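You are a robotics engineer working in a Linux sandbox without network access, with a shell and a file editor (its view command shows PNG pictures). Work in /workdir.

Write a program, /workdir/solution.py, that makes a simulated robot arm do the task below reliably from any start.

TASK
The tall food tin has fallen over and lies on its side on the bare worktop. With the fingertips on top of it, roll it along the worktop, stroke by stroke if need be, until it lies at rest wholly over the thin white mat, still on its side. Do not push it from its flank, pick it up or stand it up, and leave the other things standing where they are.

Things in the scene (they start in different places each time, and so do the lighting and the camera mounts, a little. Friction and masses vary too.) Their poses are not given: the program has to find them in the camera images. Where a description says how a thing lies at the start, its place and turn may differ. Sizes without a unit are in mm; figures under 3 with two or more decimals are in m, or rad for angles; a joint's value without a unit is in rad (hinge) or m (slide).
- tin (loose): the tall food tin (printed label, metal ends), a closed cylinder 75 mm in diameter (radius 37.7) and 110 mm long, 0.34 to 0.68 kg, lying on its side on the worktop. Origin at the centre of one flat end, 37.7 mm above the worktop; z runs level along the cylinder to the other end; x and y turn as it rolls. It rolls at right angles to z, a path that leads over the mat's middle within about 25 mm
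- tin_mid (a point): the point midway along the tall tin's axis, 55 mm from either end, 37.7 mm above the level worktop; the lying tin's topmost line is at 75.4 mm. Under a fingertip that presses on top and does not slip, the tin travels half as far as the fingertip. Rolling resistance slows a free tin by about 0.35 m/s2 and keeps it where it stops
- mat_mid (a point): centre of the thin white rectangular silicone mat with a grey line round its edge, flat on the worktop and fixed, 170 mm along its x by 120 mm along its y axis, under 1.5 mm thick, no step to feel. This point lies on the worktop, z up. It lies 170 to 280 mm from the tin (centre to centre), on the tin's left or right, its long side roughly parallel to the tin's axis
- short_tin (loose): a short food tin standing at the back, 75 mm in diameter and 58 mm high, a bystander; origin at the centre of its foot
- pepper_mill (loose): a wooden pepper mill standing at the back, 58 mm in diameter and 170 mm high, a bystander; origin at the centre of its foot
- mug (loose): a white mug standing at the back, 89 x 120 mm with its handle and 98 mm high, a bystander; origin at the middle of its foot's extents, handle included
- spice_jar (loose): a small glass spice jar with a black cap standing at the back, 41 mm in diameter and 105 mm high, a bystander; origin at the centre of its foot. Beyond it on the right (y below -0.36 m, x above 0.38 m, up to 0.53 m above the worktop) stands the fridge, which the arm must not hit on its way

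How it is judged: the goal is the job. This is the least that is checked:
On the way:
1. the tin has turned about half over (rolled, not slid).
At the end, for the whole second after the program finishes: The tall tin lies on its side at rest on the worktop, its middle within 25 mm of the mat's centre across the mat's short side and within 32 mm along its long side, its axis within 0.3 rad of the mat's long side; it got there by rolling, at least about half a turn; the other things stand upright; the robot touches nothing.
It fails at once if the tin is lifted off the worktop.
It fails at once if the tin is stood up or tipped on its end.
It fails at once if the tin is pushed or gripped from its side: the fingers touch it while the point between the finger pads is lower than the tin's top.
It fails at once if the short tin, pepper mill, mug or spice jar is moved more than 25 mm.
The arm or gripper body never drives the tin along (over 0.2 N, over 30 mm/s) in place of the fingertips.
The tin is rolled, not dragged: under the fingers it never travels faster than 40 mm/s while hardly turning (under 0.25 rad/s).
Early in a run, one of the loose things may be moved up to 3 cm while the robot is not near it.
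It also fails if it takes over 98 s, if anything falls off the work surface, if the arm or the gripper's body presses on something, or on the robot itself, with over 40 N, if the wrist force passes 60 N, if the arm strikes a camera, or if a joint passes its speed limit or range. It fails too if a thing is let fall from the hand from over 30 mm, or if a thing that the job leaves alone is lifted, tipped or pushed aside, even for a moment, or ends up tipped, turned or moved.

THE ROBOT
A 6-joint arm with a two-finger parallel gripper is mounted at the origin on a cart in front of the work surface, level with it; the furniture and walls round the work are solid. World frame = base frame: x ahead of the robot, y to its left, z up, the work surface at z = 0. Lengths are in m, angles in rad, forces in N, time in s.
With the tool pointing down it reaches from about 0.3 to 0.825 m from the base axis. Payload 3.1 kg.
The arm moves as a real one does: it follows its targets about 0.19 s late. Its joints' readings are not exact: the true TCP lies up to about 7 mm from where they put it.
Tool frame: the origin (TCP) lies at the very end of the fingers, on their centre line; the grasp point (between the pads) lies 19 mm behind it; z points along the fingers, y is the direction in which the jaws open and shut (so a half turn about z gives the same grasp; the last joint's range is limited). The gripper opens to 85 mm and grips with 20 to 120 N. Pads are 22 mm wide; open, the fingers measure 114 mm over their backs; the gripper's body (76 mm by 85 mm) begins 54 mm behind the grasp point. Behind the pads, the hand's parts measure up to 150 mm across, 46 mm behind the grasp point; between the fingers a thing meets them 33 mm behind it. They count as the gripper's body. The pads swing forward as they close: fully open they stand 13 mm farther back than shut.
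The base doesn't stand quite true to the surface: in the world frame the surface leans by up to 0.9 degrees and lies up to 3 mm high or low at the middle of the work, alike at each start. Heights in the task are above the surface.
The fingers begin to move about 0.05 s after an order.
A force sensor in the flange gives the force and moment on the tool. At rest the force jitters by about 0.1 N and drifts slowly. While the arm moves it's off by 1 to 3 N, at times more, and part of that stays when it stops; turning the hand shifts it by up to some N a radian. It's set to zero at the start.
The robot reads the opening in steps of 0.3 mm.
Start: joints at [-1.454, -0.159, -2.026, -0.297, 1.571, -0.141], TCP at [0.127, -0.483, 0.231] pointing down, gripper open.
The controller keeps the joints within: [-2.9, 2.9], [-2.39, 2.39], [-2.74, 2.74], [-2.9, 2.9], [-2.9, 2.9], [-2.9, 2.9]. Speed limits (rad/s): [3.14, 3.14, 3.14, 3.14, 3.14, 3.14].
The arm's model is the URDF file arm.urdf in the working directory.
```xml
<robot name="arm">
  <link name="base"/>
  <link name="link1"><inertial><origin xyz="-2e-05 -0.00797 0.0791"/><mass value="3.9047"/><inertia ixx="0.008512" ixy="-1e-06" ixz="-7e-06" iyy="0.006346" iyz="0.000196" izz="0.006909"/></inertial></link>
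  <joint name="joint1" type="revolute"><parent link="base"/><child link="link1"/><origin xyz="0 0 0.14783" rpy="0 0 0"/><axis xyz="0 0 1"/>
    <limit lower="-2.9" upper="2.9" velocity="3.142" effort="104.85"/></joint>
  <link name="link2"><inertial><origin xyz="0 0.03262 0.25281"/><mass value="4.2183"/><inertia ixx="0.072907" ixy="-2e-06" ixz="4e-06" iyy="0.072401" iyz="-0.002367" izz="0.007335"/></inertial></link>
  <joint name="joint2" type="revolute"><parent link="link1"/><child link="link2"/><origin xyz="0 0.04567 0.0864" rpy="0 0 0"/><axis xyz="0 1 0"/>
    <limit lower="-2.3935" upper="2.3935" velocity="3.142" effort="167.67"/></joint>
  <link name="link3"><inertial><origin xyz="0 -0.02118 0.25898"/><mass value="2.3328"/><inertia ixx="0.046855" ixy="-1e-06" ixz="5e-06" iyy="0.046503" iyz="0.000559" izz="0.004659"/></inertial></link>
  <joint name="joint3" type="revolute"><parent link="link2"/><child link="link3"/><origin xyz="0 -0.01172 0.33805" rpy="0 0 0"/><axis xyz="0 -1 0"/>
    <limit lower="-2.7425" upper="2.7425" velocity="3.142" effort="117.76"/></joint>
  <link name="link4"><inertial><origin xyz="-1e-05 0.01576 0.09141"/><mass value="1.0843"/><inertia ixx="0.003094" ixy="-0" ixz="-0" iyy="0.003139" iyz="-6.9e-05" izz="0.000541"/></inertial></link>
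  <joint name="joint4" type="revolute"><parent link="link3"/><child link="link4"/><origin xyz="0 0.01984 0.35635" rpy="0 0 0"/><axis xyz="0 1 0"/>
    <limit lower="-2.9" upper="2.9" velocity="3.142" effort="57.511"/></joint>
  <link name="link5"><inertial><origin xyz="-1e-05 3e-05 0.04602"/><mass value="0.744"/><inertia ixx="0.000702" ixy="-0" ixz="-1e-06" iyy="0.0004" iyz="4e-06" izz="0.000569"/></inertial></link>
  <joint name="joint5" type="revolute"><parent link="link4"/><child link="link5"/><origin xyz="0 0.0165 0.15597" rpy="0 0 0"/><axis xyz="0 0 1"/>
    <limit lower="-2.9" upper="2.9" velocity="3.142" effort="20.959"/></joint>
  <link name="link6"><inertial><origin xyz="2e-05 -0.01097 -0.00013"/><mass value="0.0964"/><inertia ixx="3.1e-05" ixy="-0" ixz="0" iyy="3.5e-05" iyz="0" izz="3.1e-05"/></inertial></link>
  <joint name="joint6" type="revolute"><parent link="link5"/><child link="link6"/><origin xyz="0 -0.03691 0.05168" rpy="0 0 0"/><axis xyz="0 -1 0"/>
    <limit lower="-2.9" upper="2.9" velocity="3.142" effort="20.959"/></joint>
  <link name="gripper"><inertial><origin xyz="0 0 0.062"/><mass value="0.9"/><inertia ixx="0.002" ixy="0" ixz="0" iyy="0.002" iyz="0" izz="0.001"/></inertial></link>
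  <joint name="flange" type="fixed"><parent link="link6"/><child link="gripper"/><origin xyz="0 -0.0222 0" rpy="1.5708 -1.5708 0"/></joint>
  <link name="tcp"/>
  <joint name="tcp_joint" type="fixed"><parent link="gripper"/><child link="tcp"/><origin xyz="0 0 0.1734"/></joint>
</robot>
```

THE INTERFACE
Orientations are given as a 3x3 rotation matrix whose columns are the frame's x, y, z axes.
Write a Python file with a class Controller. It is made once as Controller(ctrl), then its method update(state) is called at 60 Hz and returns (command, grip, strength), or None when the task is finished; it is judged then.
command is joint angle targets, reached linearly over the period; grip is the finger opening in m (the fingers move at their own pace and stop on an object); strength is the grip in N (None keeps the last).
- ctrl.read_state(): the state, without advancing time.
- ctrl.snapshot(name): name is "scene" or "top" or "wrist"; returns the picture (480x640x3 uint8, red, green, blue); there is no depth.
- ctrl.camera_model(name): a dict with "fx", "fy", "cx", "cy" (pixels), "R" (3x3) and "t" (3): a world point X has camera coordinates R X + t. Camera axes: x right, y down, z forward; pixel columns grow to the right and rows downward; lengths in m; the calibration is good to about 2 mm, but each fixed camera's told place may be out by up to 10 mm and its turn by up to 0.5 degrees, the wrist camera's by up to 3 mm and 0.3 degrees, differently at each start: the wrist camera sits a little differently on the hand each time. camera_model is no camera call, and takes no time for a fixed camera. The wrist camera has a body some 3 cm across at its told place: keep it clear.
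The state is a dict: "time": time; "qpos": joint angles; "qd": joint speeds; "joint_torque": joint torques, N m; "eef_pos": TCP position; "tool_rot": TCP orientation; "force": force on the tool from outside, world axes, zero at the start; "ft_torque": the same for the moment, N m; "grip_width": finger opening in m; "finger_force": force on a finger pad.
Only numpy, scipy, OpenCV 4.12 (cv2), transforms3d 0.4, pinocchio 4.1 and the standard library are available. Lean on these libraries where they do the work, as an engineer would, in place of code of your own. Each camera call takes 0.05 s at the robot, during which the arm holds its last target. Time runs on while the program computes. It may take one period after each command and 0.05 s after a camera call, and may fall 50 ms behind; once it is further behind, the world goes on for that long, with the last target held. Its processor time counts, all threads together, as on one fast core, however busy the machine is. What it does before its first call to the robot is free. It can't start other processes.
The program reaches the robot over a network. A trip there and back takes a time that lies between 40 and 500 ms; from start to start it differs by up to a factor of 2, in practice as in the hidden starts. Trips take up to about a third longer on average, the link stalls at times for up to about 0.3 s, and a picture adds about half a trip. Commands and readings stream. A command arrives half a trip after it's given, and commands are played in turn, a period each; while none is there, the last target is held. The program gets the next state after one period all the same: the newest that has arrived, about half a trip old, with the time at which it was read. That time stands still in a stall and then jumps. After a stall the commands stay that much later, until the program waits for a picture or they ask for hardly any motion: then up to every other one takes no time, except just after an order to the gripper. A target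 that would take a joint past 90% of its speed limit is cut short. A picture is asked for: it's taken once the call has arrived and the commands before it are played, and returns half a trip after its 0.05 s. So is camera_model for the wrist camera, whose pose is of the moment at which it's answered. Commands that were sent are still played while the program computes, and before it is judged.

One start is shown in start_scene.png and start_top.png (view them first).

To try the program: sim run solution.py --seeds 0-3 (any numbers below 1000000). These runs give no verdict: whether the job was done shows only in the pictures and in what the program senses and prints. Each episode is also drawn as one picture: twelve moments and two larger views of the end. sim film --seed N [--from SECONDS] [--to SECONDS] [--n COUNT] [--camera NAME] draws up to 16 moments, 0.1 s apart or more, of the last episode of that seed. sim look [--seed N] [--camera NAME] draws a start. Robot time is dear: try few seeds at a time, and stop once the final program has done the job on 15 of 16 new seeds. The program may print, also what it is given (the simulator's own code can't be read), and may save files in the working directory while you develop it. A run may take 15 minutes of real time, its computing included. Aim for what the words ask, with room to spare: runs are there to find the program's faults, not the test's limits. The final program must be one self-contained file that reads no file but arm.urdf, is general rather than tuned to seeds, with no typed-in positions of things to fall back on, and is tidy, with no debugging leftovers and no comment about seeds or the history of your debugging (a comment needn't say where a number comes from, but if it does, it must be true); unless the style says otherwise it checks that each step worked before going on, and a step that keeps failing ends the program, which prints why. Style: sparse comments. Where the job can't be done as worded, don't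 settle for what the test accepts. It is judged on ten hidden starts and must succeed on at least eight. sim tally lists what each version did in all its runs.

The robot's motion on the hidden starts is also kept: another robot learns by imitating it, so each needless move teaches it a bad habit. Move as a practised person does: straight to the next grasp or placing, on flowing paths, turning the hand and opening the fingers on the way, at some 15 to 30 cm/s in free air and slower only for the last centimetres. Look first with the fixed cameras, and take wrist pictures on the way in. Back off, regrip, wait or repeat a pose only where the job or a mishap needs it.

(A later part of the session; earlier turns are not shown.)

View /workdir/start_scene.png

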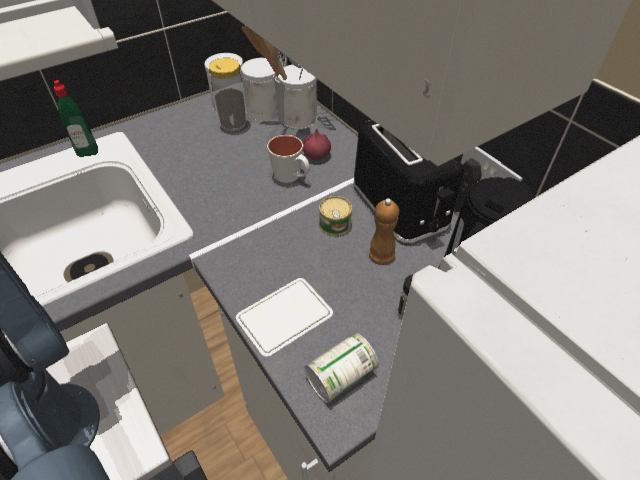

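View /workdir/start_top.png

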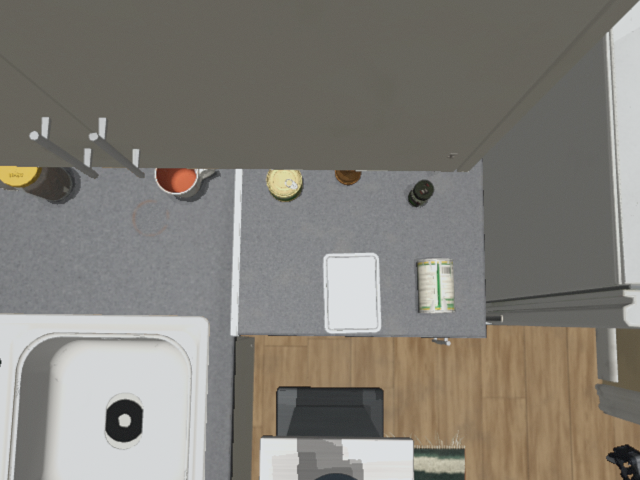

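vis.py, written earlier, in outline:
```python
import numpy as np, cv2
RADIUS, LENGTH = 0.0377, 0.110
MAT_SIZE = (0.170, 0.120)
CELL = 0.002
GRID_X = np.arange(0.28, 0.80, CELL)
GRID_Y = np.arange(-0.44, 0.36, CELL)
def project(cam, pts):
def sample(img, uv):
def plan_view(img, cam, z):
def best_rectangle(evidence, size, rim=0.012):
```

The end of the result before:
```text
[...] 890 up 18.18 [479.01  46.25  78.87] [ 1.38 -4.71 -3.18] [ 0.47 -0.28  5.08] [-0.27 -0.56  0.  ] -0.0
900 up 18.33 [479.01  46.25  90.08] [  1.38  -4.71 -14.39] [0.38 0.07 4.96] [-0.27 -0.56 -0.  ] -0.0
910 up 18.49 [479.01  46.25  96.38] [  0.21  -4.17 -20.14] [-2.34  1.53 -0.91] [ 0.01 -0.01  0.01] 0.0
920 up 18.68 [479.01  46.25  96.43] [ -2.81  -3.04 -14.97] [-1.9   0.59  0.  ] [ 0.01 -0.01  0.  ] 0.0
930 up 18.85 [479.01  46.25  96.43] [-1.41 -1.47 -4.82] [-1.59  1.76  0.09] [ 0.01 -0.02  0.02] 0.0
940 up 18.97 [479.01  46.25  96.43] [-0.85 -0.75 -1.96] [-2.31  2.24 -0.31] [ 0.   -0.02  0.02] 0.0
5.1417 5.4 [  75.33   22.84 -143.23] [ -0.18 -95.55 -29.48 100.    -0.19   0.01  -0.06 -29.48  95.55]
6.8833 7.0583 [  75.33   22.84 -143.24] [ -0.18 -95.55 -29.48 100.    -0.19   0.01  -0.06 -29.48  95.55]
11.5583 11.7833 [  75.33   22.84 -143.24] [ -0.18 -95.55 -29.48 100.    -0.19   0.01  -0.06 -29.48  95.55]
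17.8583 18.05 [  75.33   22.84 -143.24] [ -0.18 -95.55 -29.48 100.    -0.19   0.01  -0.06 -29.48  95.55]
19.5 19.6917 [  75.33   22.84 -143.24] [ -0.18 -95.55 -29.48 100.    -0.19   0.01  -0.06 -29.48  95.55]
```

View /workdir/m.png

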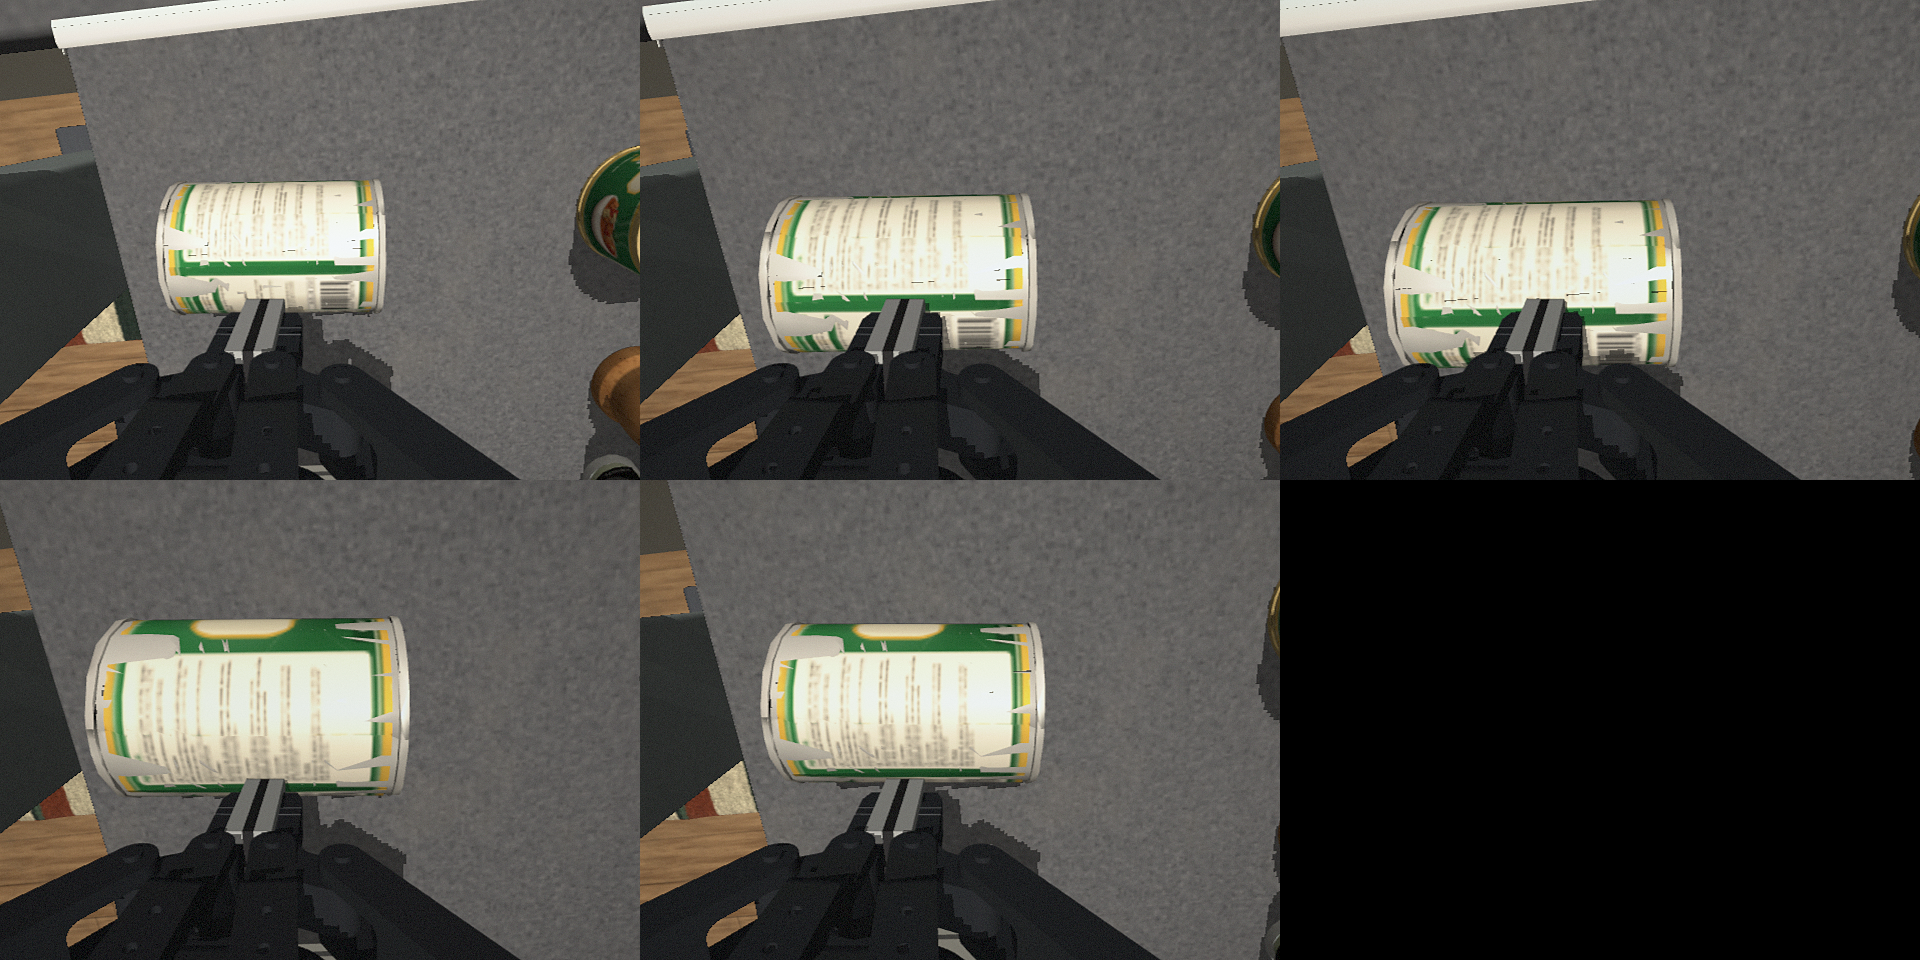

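```bash
cd /workdir; cat > id.py <<'E'
import pickle,numpy as np,pinocchio as pin
from scipy.optimize import least_squares
from scipy.signal import lsim
np.set_printoptions(precision=2,suppress=True,linewidth=200)
log,pics=pickle.load(open('dbg/exp1.pk','rb'))
m=pin.buildModelFromUrdf('arm.urdf');d=m.createData();f=m.getFrameId('gripper')
F0=np.mean([np.r_[l[3]['force'],l[3]['ft_torque']] for l in log[400:470]],0)
for i in list(range(480,700,15))+list(range(700,900,10)):
    t,p,q,st=log[i]
    J=pin.computeFrameJacobian(m,d,st['qpos'],f,pin.LOCAL_WORLD_ALIGNED)
    tau=J.T@(np.r_[st['force'],st['ft_torque']]-F0)
    g=pin.computeGeneralizedGravity(m,d,st['qpos'])
    print(i,'dq',(st['qpos']-q)*1e3,'ext',tau,'motor',st['joint_torque']-g)
T=np.array([l[3]['time'] for l in log]);Q=np.array([l[3]['qpos'] for l in log]);C=np.array([l[2] for l in log])
for a,b in((10,217),(218,287)):
  for j in range(6):
    if np.ptp(C[a:b,j])<.01: continue
    tc=np.arange(b-a)/60
    def r(x):
        _,y,_=lsim(([1],[x[2]**2,x[1],1]),C[a:b,j]-C[a,j],tc)
        return np.interp(T[a+3:b]-T[a+3]+.05-x[0],tc,y)+C[a,j]-Q[a+3:b,j]
    s=least_squares(r,[.2,.15,.05]);print(j,s.x*1e3,np.std(s.fun)*1e3)
E
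python id.py
```

```text
480 dq [ 0.01 -5.58  1.7   7.28 -0.   -0.  ] ext [-0.06  0.1  -0.17  0.06 -0.    0.  ] motor [ 3.06  9.14 -7.29 -2.79 -0.76 -0.86]
495 dq [ 0.19 -4.7   1.41  5.14  0.73  0.  ] ext [ 0.62 -1.43  0.16 -0.02  0.18  0.01] motor [ 2.99 10.69 -7.56 -2.59 -0.82 -0.86]
510 dq [ 0.16 -2.67  1.39  0.63  0.71 -0.  ] ext [ 0.72 -3.19  1.55 -0.62  0.16  0.01] motor [ 2.94 11.92 -8.73 -1.9  -0.91 -0.86]
525 dq [ 0.19 -1.79  1.37 -1.41  0.73 -0.  ] ext [ 0.51 -3.81  1.94 -0.81  0.16  0.01] motor [ 2.94 12.41 -9.03 -1.7  -0.9  -0.85]
540 dq [ 0.18 -2.12  1.47 -1.09  0.73  0.  ] ext [ 0.46 -3.89  2.08 -0.85  0.15  0.01] motor [ 2.93 12.45 -9.05 -1.69 -0.9  -0.86]
555 dq [ 0.19 -3.69  1.93  0.95  0.72  0.  ] ext [ 0.44 -3.8   1.98 -0.8   0.15  0.02] motor [ 2.94 13.71 -9.24 -1.98 -0.89 -0.86]
570 dq [ 0.21 -2.44  2.05 -1.61  0.74 -0.  ] ext [ 0.69 -4.5   2.47 -1.02  0.18  0.01] motor [ 2.94 13.12 -9.93 -1.38 -0.89 -0.86]
585 dq [ 0.21 -2.2   2.07 -2.12  0.75  0.  ] ext [ 0.61 -4.72  2.63 -1.1   0.17  0.01] motor [  2.94  13.2  -10.02  -1.34  -0.9   -0.86]
600 dq [ 0.21 -4.17  2.65  0.4   0.75  0.  ] ext [ 0.68 -4.8   2.72 -1.13  0.18  0.02] motor [  2.93  13.21 -10.04  -1.35  -0.89  -0.86]
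615 dq [ 0.22 -3.48  2.72 -0.97  0.74  0.01] ext [ 0.71 -5.38  3.17 -1.33  0.17  0.01] motor [  2.94  13.64 -10.65  -1.16  -0.9   -0.86]
630 dq [ 0.23 -2.73  2.78 -2.53  0.77  0.  ] ext [ 0.79 -5.63  3.26 -1.38  0.2   0.01] motor [  2.93  13.94 -10.97  -1.01  -0.9   -0.86]
645 dq [ 0.24 -4.23  3.23 -0.68  0.77  0.  ] ext [ 0.82 -5.62  3.19 -1.36  0.2   0.01] motor [  2.94  13.99 -11.    -1.    -0.9   -0.85]
660 dq [ 0.26 -4.57  3.35 -0.31  0.79  0.  ] ext [ 0.82 -5.84  3.26 -1.36  0.22  0.01] motor [  2.94  14.23 -11.2   -1.04  -0.89  -0.86]
675 dq [ 0.26 -3.32  3.48 -2.85  0.8   0.01] ext [ 0.76 -6.34  3.77 -1.6   0.22  0.01] motor [  2.94  14.67 -11.9   -0.67  -0.9   -0.86]
690 dq [ 0.26 -3.14  3.49 -3.25  0.79  0.  ] ext [ 0.82 -6.52  3.96 -1.67  0.21  0.02] motor [  2.94  14.75 -11.97  -0.65  -0.9   -0.86]
700 dq [ 0.53 -3.03  3.61 -3.24  0.79  0.27] ext [ 0.85 -6.55  3.93 -1.66  0.22  0.02] motor [  2.94  14.76 -11.97  -0.65  -0.9   -0.85]
710 dq [ 2.21 -2.38  4.35 -3.15  0.79  1.95] ext [ 0.87 -6.62  3.95 -1.69  0.23  0.01] motor [  2.92  14.76 -11.98  -0.65  -0.89  -0.86]
720 dq [ 6.09 -0.98  5.86 -3.11  0.77  5.87] ext [ 0.85 -7.15  4.86 -2.13  0.22  0.01] motor [  2.17  14.34 -11.45  -0.67  -0.9   -0.95]
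730 dq [12.58  1.42  8.26 -3.55  0.76 11.15] ext [ 0.85 -7.37  5.1  -2.25  0.2   0.01] motor [ -0.69  12.73 -11.6   -0.02  -0.89  -0.91]
740 dq [21.47  4.57 11.38 -4.09  0.76 17.33] ext [ 0.93 -8.12  6.17 -2.8   0.22  0.02] motor [ -4.98   9.33 -12.47   0.55  -0.89  -0.91]
750 dq [28.36  7.76 14.23 -4.85  1.07 22.76] ext [  1.98 -11.99   7.42  -3.23   0.49   0.02] motor [ -5.75   5.19 -13.48   1.17  -0.9   -0.92]
760 dq [32.86  9.05 15.63 -4.84  1.11 26.74] ext [  1.92 -12.54   7.82  -3.48   0.51  -0.01] motor [ -5.72   5.57 -13.46   1.17  -0.9   -0.9 ]
770 dq [36.69  9.98 16.66 -4.81  1.13 30.5 ] ext [  1.81 -11.98   7.5   -3.31   0.53  -0.02] motor [ -5.64   5.51 -13.49   1.19  -0.9   -0.88]
780 dq [36.62  9.75 16.18 -4.93  0.93 30.71] ext [  1.62 -11.6    7.52  -3.33   0.39  -0.03] motor [ -5.09   5.09 -13.48   1.21  -0.9   -0.88]
790 dq [37.99 10.21 16.3  -4.93  0.68 32.54] ext [  1.03 -11.22   7.75  -3.45   0.16  -0.04] motor [ -4.49   4.39 -13.44   1.19  -0.89  -0.88]
800 dq [33.34  9.35 14.28 -4.98 -6.1  28.53] ext [ 0.79 -9.41  6.97 -3.17  0.01 -0.04] motor [ -4.06   2.7  -13.18   1.04  -0.9   -0.88]
810 dq [14.73  8.16  9.78 -4.44 -9.2  20.  ] ext [-0.27 -7.03  5.37 -2.41 -0.4  -0.03] motor [ -3.54  -0.1  -11.71   0.58  -0.03  -0.89]
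820 dq [11.6   8.09  8.76 -4.33 -9.26 17.09] ext [-0.61 -5.52  5.42 -2.5  -0.43 -0.02] motor [ -3.14  -1.86 -11.74   0.38  -0.02  -0.91]
830 dq [ 3.93  7.16  6.22 -4.2  -9.18  9.64] ext [-0.9  -4.15  5.04 -2.38 -0.39  0.02] motor [ -2.96  -3.74 -11.33   0.14  -0.03  -0.94]
840 dq [-0.52  6.42  4.44 -4.07 -9.15  5.15] ext [-1.04 -3.41  4.3  -2.03 -0.38  0.01] motor [ -2.97  -4.44 -10.86   0.04  -0.02  -0.94]
850 dq [-3.76  5.88  3.12 -3.97 -9.12  1.83] ext [-0.99 -3.14  4.02 -1.89 -0.36  0.02] motor [ -3.04  -4.91 -10.49  -0.04  -0.03  -0.93]
860 dq [-4.76  5.73  2.71 -3.96 -9.11  0.8 ] ext [-0.83 -2.96  3.76 -1.78 -0.32  0.02] motor [ -3.07  -5.03 -10.4   -0.06  -0.03  -0.94]
870 dq [-5.21  5.66  2.53 -3.95 -9.1   0.31] ext [-0.71 -2.82  3.55 -1.7  -0.31  0.02] motor [ -3.11  -5.08 -10.36  -0.08  -0.02  -0.93]
880 dq [-5.26  5.65  2.5  -3.95 -9.1   0.24] ext [-0.78 -2.79  3.64 -1.71 -0.32  0.01] motor [ -3.11  -5.09 -10.37  -0.07  -0.03  -0.93]
890 dq [ -5.27  12.84   0.41 -13.23  -9.1    0.23] ext [-0.84 -2.84  3.64 -1.73 -0.32  0.01] motor [ -3.11  -5.1  -10.37  -0.07  -0.03  -0.93]
0 [151.24 236.47 155.05] 1.7040701210699625
1 [191.67 205.58 124.22] 4.141028103658597
2 [ 15.86 351.76 260.47] 3.9128918936745927
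3 [282.87 131.78  -0.48] 1.8823159945720642
5 [232.17 158.85   0.01] 2.8009987139262464
1 [271.7  134.54  56.55] 0.2022031850837635
2 [350.   121.18   5.02] 0.8326082710228621
3 [241.67 166.02  83.81] 0.3583285372527077
```

```bash
cd /workdir; cat > id2.py <<'E'
exec(open('id.py').read().split('for i in list')[0])
for i in list(range(0,290,10))+list(range(885,len(log),4)):
    t,p,q,st=log[i]
    g=pin.computeGeneralizedGravity(m,d,st['qpos'])
    print(i,'dq',(st['qpos']-q)*1e3,'qd',st['qd'],'motor',st['joint_torque']-g)
print((pics[4][3]['qpos']-log[-1][2])*1e3,(pics[4][3]['eef_pos']-log[-1][1])*1e3)
E
python id2.py
```

```text
0 dq [-0.    0.    0.    0.    0.    0.01] qd [ 0. -0.  0.  0.  0. -0.] motor [ 0.14 -8.6  -1.39  0.04  0.   -0.  ]
10 dq [-1.56  2.99  2.58 -0.48 -0.01  4.23] qd [-0. -0. -0.  0.  0.  0.] motor [ 0.14 -8.61 -1.39  0.04  0.    0.  ]
20 dq [-10.05  19.62  16.28  -3.17  -0.1   26.82] qd [-0.  0.  0. -0. -0.  0.] motor [-2.19 -8.82 -5.3   1.42  0.21 -0.04]
30 dq [-30.37  54.85  45.87 -10.09  -0.3   75.62] qd [ 0.   -0.04 -0.04 -0.    0.   -0.06] motor [ 3.02 -8.35 -8.61  2.98  0.45 -0.91]
40 dq [-62.49 103.4   81.71 -20.56  -6.53 137.79] qd [ 0.07 -0.13 -0.11  0.02  0.01 -0.18] motor [ 4.61 -9.52 -8.28  2.8   0.92 -0.92]
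50 dq [-101.47  156.48  117.74  -36.92   -4.35  203.43] qd [ 0.15 -0.26 -0.21  0.05  0.   -0.34] motor [ 4.63 -9.74 -8.49  2.85  0.8  -0.94]
60 dq [-154.88  202.81  143.94  -56.61   -4.65  257.1 ] qd [ 0.25 -0.41 -0.31  0.09  0.   -0.51] motor [ 4.92 -9.61 -8.59  2.87  0.82 -0.95]
70 dq [-224.8   229.4   154.66  -72.25   -4.86  287.91] qd [ 0.37 -0.51 -0.36  0.14  0.   -0.63] motor [ 5.14 -9.15 -8.62  2.89  0.85 -0.96]
80 dq [-303.27  211.73  143.17  -66.07   -5.23  281.61] qd [ 0.56 -0.61 -0.4   0.19  0.   -0.73] motor [ 5.11 -8.13 -8.58  2.89  1.07 -0.97]
90 dq [-386.58  144.    118.21  -23.68   -4.45  257.17] qd [ 0.74 -0.57 -0.37  0.18 -0.   -0.7 ] motor [ 5.13 -6.83 -8.48  2.87  0.89 -0.96]
100 dq [-468.51   32.14   86.41   55.86   -3.9   242.48] qd [ 0.94 -0.46 -0.33  0.11  0.   -0.66] motor [ 5.06 -5.31 -8.39  2.83  1.03 -0.95]
110 dq [-462.61 -124.68   28.51  156.74   -2.28  211.94] qd [ 1.14 -0.13 -0.22  0.    0.   -0.56] motor [ 4.56 -3.24 -8.62 -2.74  0.79 -0.94]
120 dq [-421.73 -252.41  -29.7   223.85   -1.15  211.9 ] qd [ 1.18  0.23 -0.09 -0.35  0.   -0.49] motor [ 4.14  9.28 -8.41 -2.71  0.64 -0.94]
130 dq [-344.78 -316.45  -82.26  234.35    5.33  216.8 ] qd [ 1.05  0.6   0.   -0.55  0.14 -0.5 ] motor [ 4.05  9.66 -0.7  -2.48  0.32 -0.94]
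140 dq [-259.68 -310.42 -120.34  199.17    7.06  207.33] qd [ 0.9   0.77  0.2  -0.59  0.   -0.52] motor [ 3.64  8.09  8.27 -2.87 -0.08 -0.94]
150 dq [-190.24 -270.31 -126.76  152.27    7.65  185.77] qd [ 0.7   0.78  0.27 -0.51 -0.   -0.51] motor [ 3.64  7.69  8.03 -2.85 -0.46 -0.94]
160 dq [-113.86 -188.46 -102.79   94.5     7.98  133.97] qd [ 0.49  0.65  0.29 -0.36 -0.   -0.45] motor [ 3.69  7.48  7.76 -2.83 -0.84 -0.94]
170 dq [ -55.72 -108.85  -66.51   51.31    7.54   78.01] qd [ 0.3   0.46  0.24 -0.22 -0.01 -0.33] motor [ 3.73  7.54  7.58 -2.82 -0.81 -0.92]
180 dq [-17.2  -48.98 -33.74  23.88   6.49  33.01] qd [ 0.15  0.27  0.17 -0.13 -0.02 -0.19] motor [ 3.31  7.93  8.17 -2.96 -0.85 -0.91]
190 dq [ -3.94 -19.85 -14.11   9.61   3.45  12.26] qd [ 0.05  0.14  0.1  -0.07 -0.02 -0.1 ] motor [ 3.86  8.1   7.2  -2.74 -0.8  -0.91]
200 dq [-0.04 -4.63 -3.67  2.7   1.5   2.35] qd [ 0.    0.04  0.03 -0.02 -0.01 -0.02] motor [ 4.07  8.52  7.45 -2.79 -0.78 -0.9 ]
210 dq [ 0.02 -1.13 -1.07  0.89  0.69  0.39] qd [-0.    0.01  0.01 -0.01 -0.   -0.  ] motor [ 3.7   8.77  7.51 -2.79 -0.78 -0.9 ]
220 dq [ 0.02 -1.79  1.08  2.9   0.02 -0.01] qd [-0.  0. -0. -0. -0. -0.] motor [ 3.42  8.84  7.54 -2.79 -0.78 -0.9 ]
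230 dq [  0.02 -29.93  16.83  46.78   0.01  -0.  ] qd [-0.  0.  0.  0. -0.  0.] motor [ 3.39  8.84  7.54 -2.79 -0.78 -0.9 ]
240 dq [  0.02 -73.65  37.56 109.64  -0.01  -0.  ] qd [ 0.    0.05  0.   -0.07 -0.   -0.  ] motor [ 3.36  9.72  3.14 -2.83 -0.78 -0.9 ]
250 dq [  0.07 -69.96  38.55  99.9    0.01  -0.01] qd [-0.    0.21 -0.12 -0.29  0.   -0.  ] motor [ 3.32 10.69 -8.96 -2.44 -0.77 -0.89]
260 dq [  0.01 -42.96  24.07  62.23  -0.01  -0.01] qd [-0.    0.24 -0.11 -0.34  0.   -0.  ] motor [ 3.32  8.86 -7.39 -2.87 -0.77 -0.9 ]
270 dq [-0.02 -9.39  7.56 14.99 -0.   -0.01] qd [ 0.    0.09 -0.05 -0.13  0.    0.  ] motor [ 3.33  7.89 -6.82 -2.98 -0.77 -0.89]
280 dq [ 0.   -1.65  2.24  2.46 -0.   -0.  ] qd [-0.    0.01 -0.01 -0.03 -0.   -0.  ] motor [ 3.33  8.85 -7.27 -2.82 -0.77 -0.89]
885 dq [-5.27  6.16  2.36 -4.6  -9.1   0.23] qd [-0.  0. -0.  0. -0. -0.] motor [ -3.11  -5.1  -10.37  -0.07  -0.02  -0.93]
889 dq [ -5.27  10.78   1.02 -10.55  -9.1    0.23] qd [ 0. -0.  0.  0.  0. -0.] motor [ -3.11  -5.09 -10.37  -0.07  -0.03  -0.93]
893 dq [ -5.27  20.99  -2.06 -23.85  -9.1    0.23] qd [ 0. -0. -0. -0.  0.  0.] motor [ -3.11  -5.09 -10.37  -0.08  -0.02  -0.93]
897 dq [ -5.27  34.67  -6.48 -41.94  -9.1    0.23] qd [-0. -0. -0. -0.  0.  0.] motor [ -3.11  -5.2  -10.36  -0.05  -0.03  -0.93]
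901 dq [ -5.27  48.04 -11.12 -59.97  -9.1    0.23] qd [0. 0. 0. 0. 0. 0.] motor [ -3.11  -6.72 -10.13   0.27  -0.03  -0.93]
905 dq [ -5.09  56.39 -15.19 -72.62  -8.8    0.2 ] qd [ 0.   -0.03 -0.01  0.01  0.01 -0.  ] motor [-1.82 -8.26 -9.08  3.64  0.57 -0.95]
909 dq [ -5.08  57.71 -17.19 -73.54  -7.76   0.18] qd [-0.   -0.07 -0.    0.12  0.04 -0.  ] motor [ -0.05 -10.25  -7.09   2.7    0.79  -0.97]
913 dq [ -4.97  52.8  -17.25 -67.31  -5.91   0.18] qd [-0.   -0.11  0.    0.12  0.03  0.  ] motor [ 1.7  -9.27 -4.25  2.85  0.77 -0.98]
917 dq [ -4.98  42.16 -17.35 -54.09  -4.14   0.18] qd [-0.   -0.15  0.    0.19  0.02 -0.  ] motor [ 4.22 -9.7   3.36  2.76  0.77 -1.01]
921 dq [ -4.9   31.22 -16.96 -40.39  -3.26   0.18] qd [ 0.01 -0.16  0.03  0.22  0.01 -0.  ] motor [ 4.53 -9.13  8.59  2.62  0.83 -1.03]
925 dq [ -4.19  24.4  -14.97 -31.63  -2.6    0.18] qd [ 0.02 -0.16  0.06  0.2   0.01  0.  ] motor [ 3.94 -8.99  8.24  2.63  0.77 -1.04]
929 dq [ -2.69  10.69  -7.94 -15.5   -1.7    0.18] qd [ 0.02 -0.1   0.06  0.13  0.01 -0.  ] motor [ 4.   -7.11  6.38  2.95  0.78 -1.07]
933 dq [ -2.04   6.59  -5.62 -10.16  -1.38   0.18] qd [ 0.01 -0.06  0.04  0.09  0.01  0.  ] motor [ 4.04 -7.45  6.62  2.9   0.79 -1.08]
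937 dq [-1.25  3.14 -3.53 -5.14 -1.    0.18] qd [ 0.01 -0.03  0.02  0.05  0.    0.  ] motor [ 4.05 -7.99  7.01  2.84  0.78 -1.1 ]
941 dq [-1.18  2.89 -3.36 -4.76 -0.96  0.18] qd [ 0.01 -0.03  0.02  0.04  0.    0.  ] motor [ 4.05 -8.04  7.03  2.83  0.78 -1.11]
945 dq [-1.18  2.89 -3.36 -4.76 -0.96  0.18] qd [ 0.01 -0.03  0.02  0.04  0.    0.  ] motor [ 4.05 -8.04  7.03  2.83  0.78 -1.11]
[ 0.05  0.03 -0.07 -0.01 -0.04 -0.56] [-0.04  0.02 -0.04]
```

```bash
cd /workdir; for s in $(seq 24 83); do sim look --seed $s --camera top >/tmp/o; mv $(awk '{print $2}' /tmp/o) looks/top_$s.png; done; cat > t2.py <<'E'
from vis import *
import pickle,glob,time
np.set_printoptions(precision=3,suppress=True)
cam=pickle.load(open(sorted(glob.glob('dbg/p*.pk'))[0],'rb'))['top'][0]
rows=[]
for s in range(84):
    im=cv2.imread(f'looks/top_{s}.png')[...,::-1].copy()
    ms,m,ts,tn=survey(im,cam)
    f=plan_view(im,cam,0.01); br=((f[...,0]>1.45*f[...,1])&(f[...,0]>2*f[...,2])&(GRID_X[:,None]>.58)&(abs(GRID_Y)<.15)).astype(np.uint8)
    br=cv2.morphologyEx(br,cv2.MORPH_OPEN,np.ones((2,2))); i,j=np.nonzero(br)
    mx,my=(GRID_X[i.min()]+.029,GRID_Y[j].mean()) if len(i) else (.9,0)
    yy=np.clip(my,min(m[1],tn[1])-.03,max(m[1],tn[1])+.03); px=tn[0]-np.tan(tn[2])*(yy-tn[1])
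    miss=tn[0]-np.tan(tn[2])*(m[1]-tn[1])-m[0]
    rows.append([s,ms,*m,ts,*tn,mx,my,np.hypot(mx-px,my-yy),miss])
r=np.array(rows); np.set_printoptions(linewidth=200); print(r[np.argsort(r[:,-2])][:12]); print(r.min(0));print(r.max(0)); print(np.sort(r[:,-1])); print(r[np.argsort(r[:,3])][:5,:5])
E
python t2.py
```

View /workdir/pics/film_2_2.png

```text
[[56.     0.851  0.584 -0.06   0.06   0.826  0.576  0.134  0.04   0.685  0.011  0.104 -0.   ]
 [48.     0.896  0.578 -0.156  0.06   0.782  0.572  0.104  0.06   0.691  0.002  0.113  0.01 ]
 [29.     0.924  0.546  0.066  0.04   0.809  0.56  -0.144  0.04   0.679  0.014  0.125  0.006]
 [46.     0.942  0.588 -0.14   0.04   0.769  0.594  0.04   0.04   0.725  0.036  0.131  0.013]
 [50.     0.922  0.57  -0.22   0.06   0.812  0.554  0.018  0.06   0.689 -0.036  0.132 -0.002]
 [75.     0.913  0.5   -0.258  0.04   0.765  0.504 -0.012  0.06   0.639 -0.012  0.135  0.019]
 [ 8.     0.952  0.544 -0.024  0.08   0.644  0.54   0.204  0.02   0.681  0.017  0.137  0.001]
 [55.     0.93   0.59   0.11  -0.02   0.786  0.59  -0.144  0.     0.731 -0.     0.141 -0.   ]
 [ 1.     0.787  0.59   0.18   0.02   0.821  0.604 -0.058  0.02   0.755  0.039  0.153  0.009]
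 [16.     0.914  0.59  -0.06  -0.02   0.794  0.59  -0.23   0.     0.721  0.051  0.154  0.   ]
 [12.     0.923  0.566  0.018 -0.08   0.775  0.558 -0.172 -0.1    0.727 -0.029  0.155  0.011]
 [45.     0.694  0.56  -0.214  0.06   0.804  0.548  0.04   0.08   0.707 -0.012  0.155  0.008]]
[ 0.     0.545  0.42  -0.27  -0.1    0.644  0.436 -0.25  -0.12   0.639 -0.065  0.104 -0.013]
[83.     0.958  0.604  0.266  0.08   0.853  0.624  0.204  0.1    0.9    0.051  0.46   0.019]
[-0.013 -0.012 -0.01  -0.008 -0.008 -0.007 -0.006 -0.006 -0.006 -0.006 -0.005 -0.005 -0.004 -0.004 -0.003 -0.003 -0.003 -0.003 -0.002 -0.002 -0.002 -0.002 -0.002 -0.001 -0.    -0.    -0.     0.
  0.     0.     0.     0.     0.     0.001  0.001  0.001  0.001  0.001  0.002  0.002  0.002  0.002  0.002  0.002  0.003  0.004  0.004  0.004  0.004  0.004  0.005  0.006  0.006  0.006  0.006  0.006
  0.006  0.007  0.007  0.007  0.007  0.008  0.008  0.008  0.008  0.008  0.008  0.008  0.009  0.01   0.01   0.01   0.01   0.01   0.01   0.01   0.011  0.012  0.012  0.012  0.013  0.013  0.018  0.019]
[[17.     0.898  0.512 -0.27   0.   ]
 [83.     0.931  0.578 -0.266 -0.04 ]
 [75.     0.913  0.5   -0.258  0.04 ]
 [ 0.     0.91   0.47  -0.25  -0.08 ]
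 [36.     0.942  0.442 -0.236  0.   ]]
```

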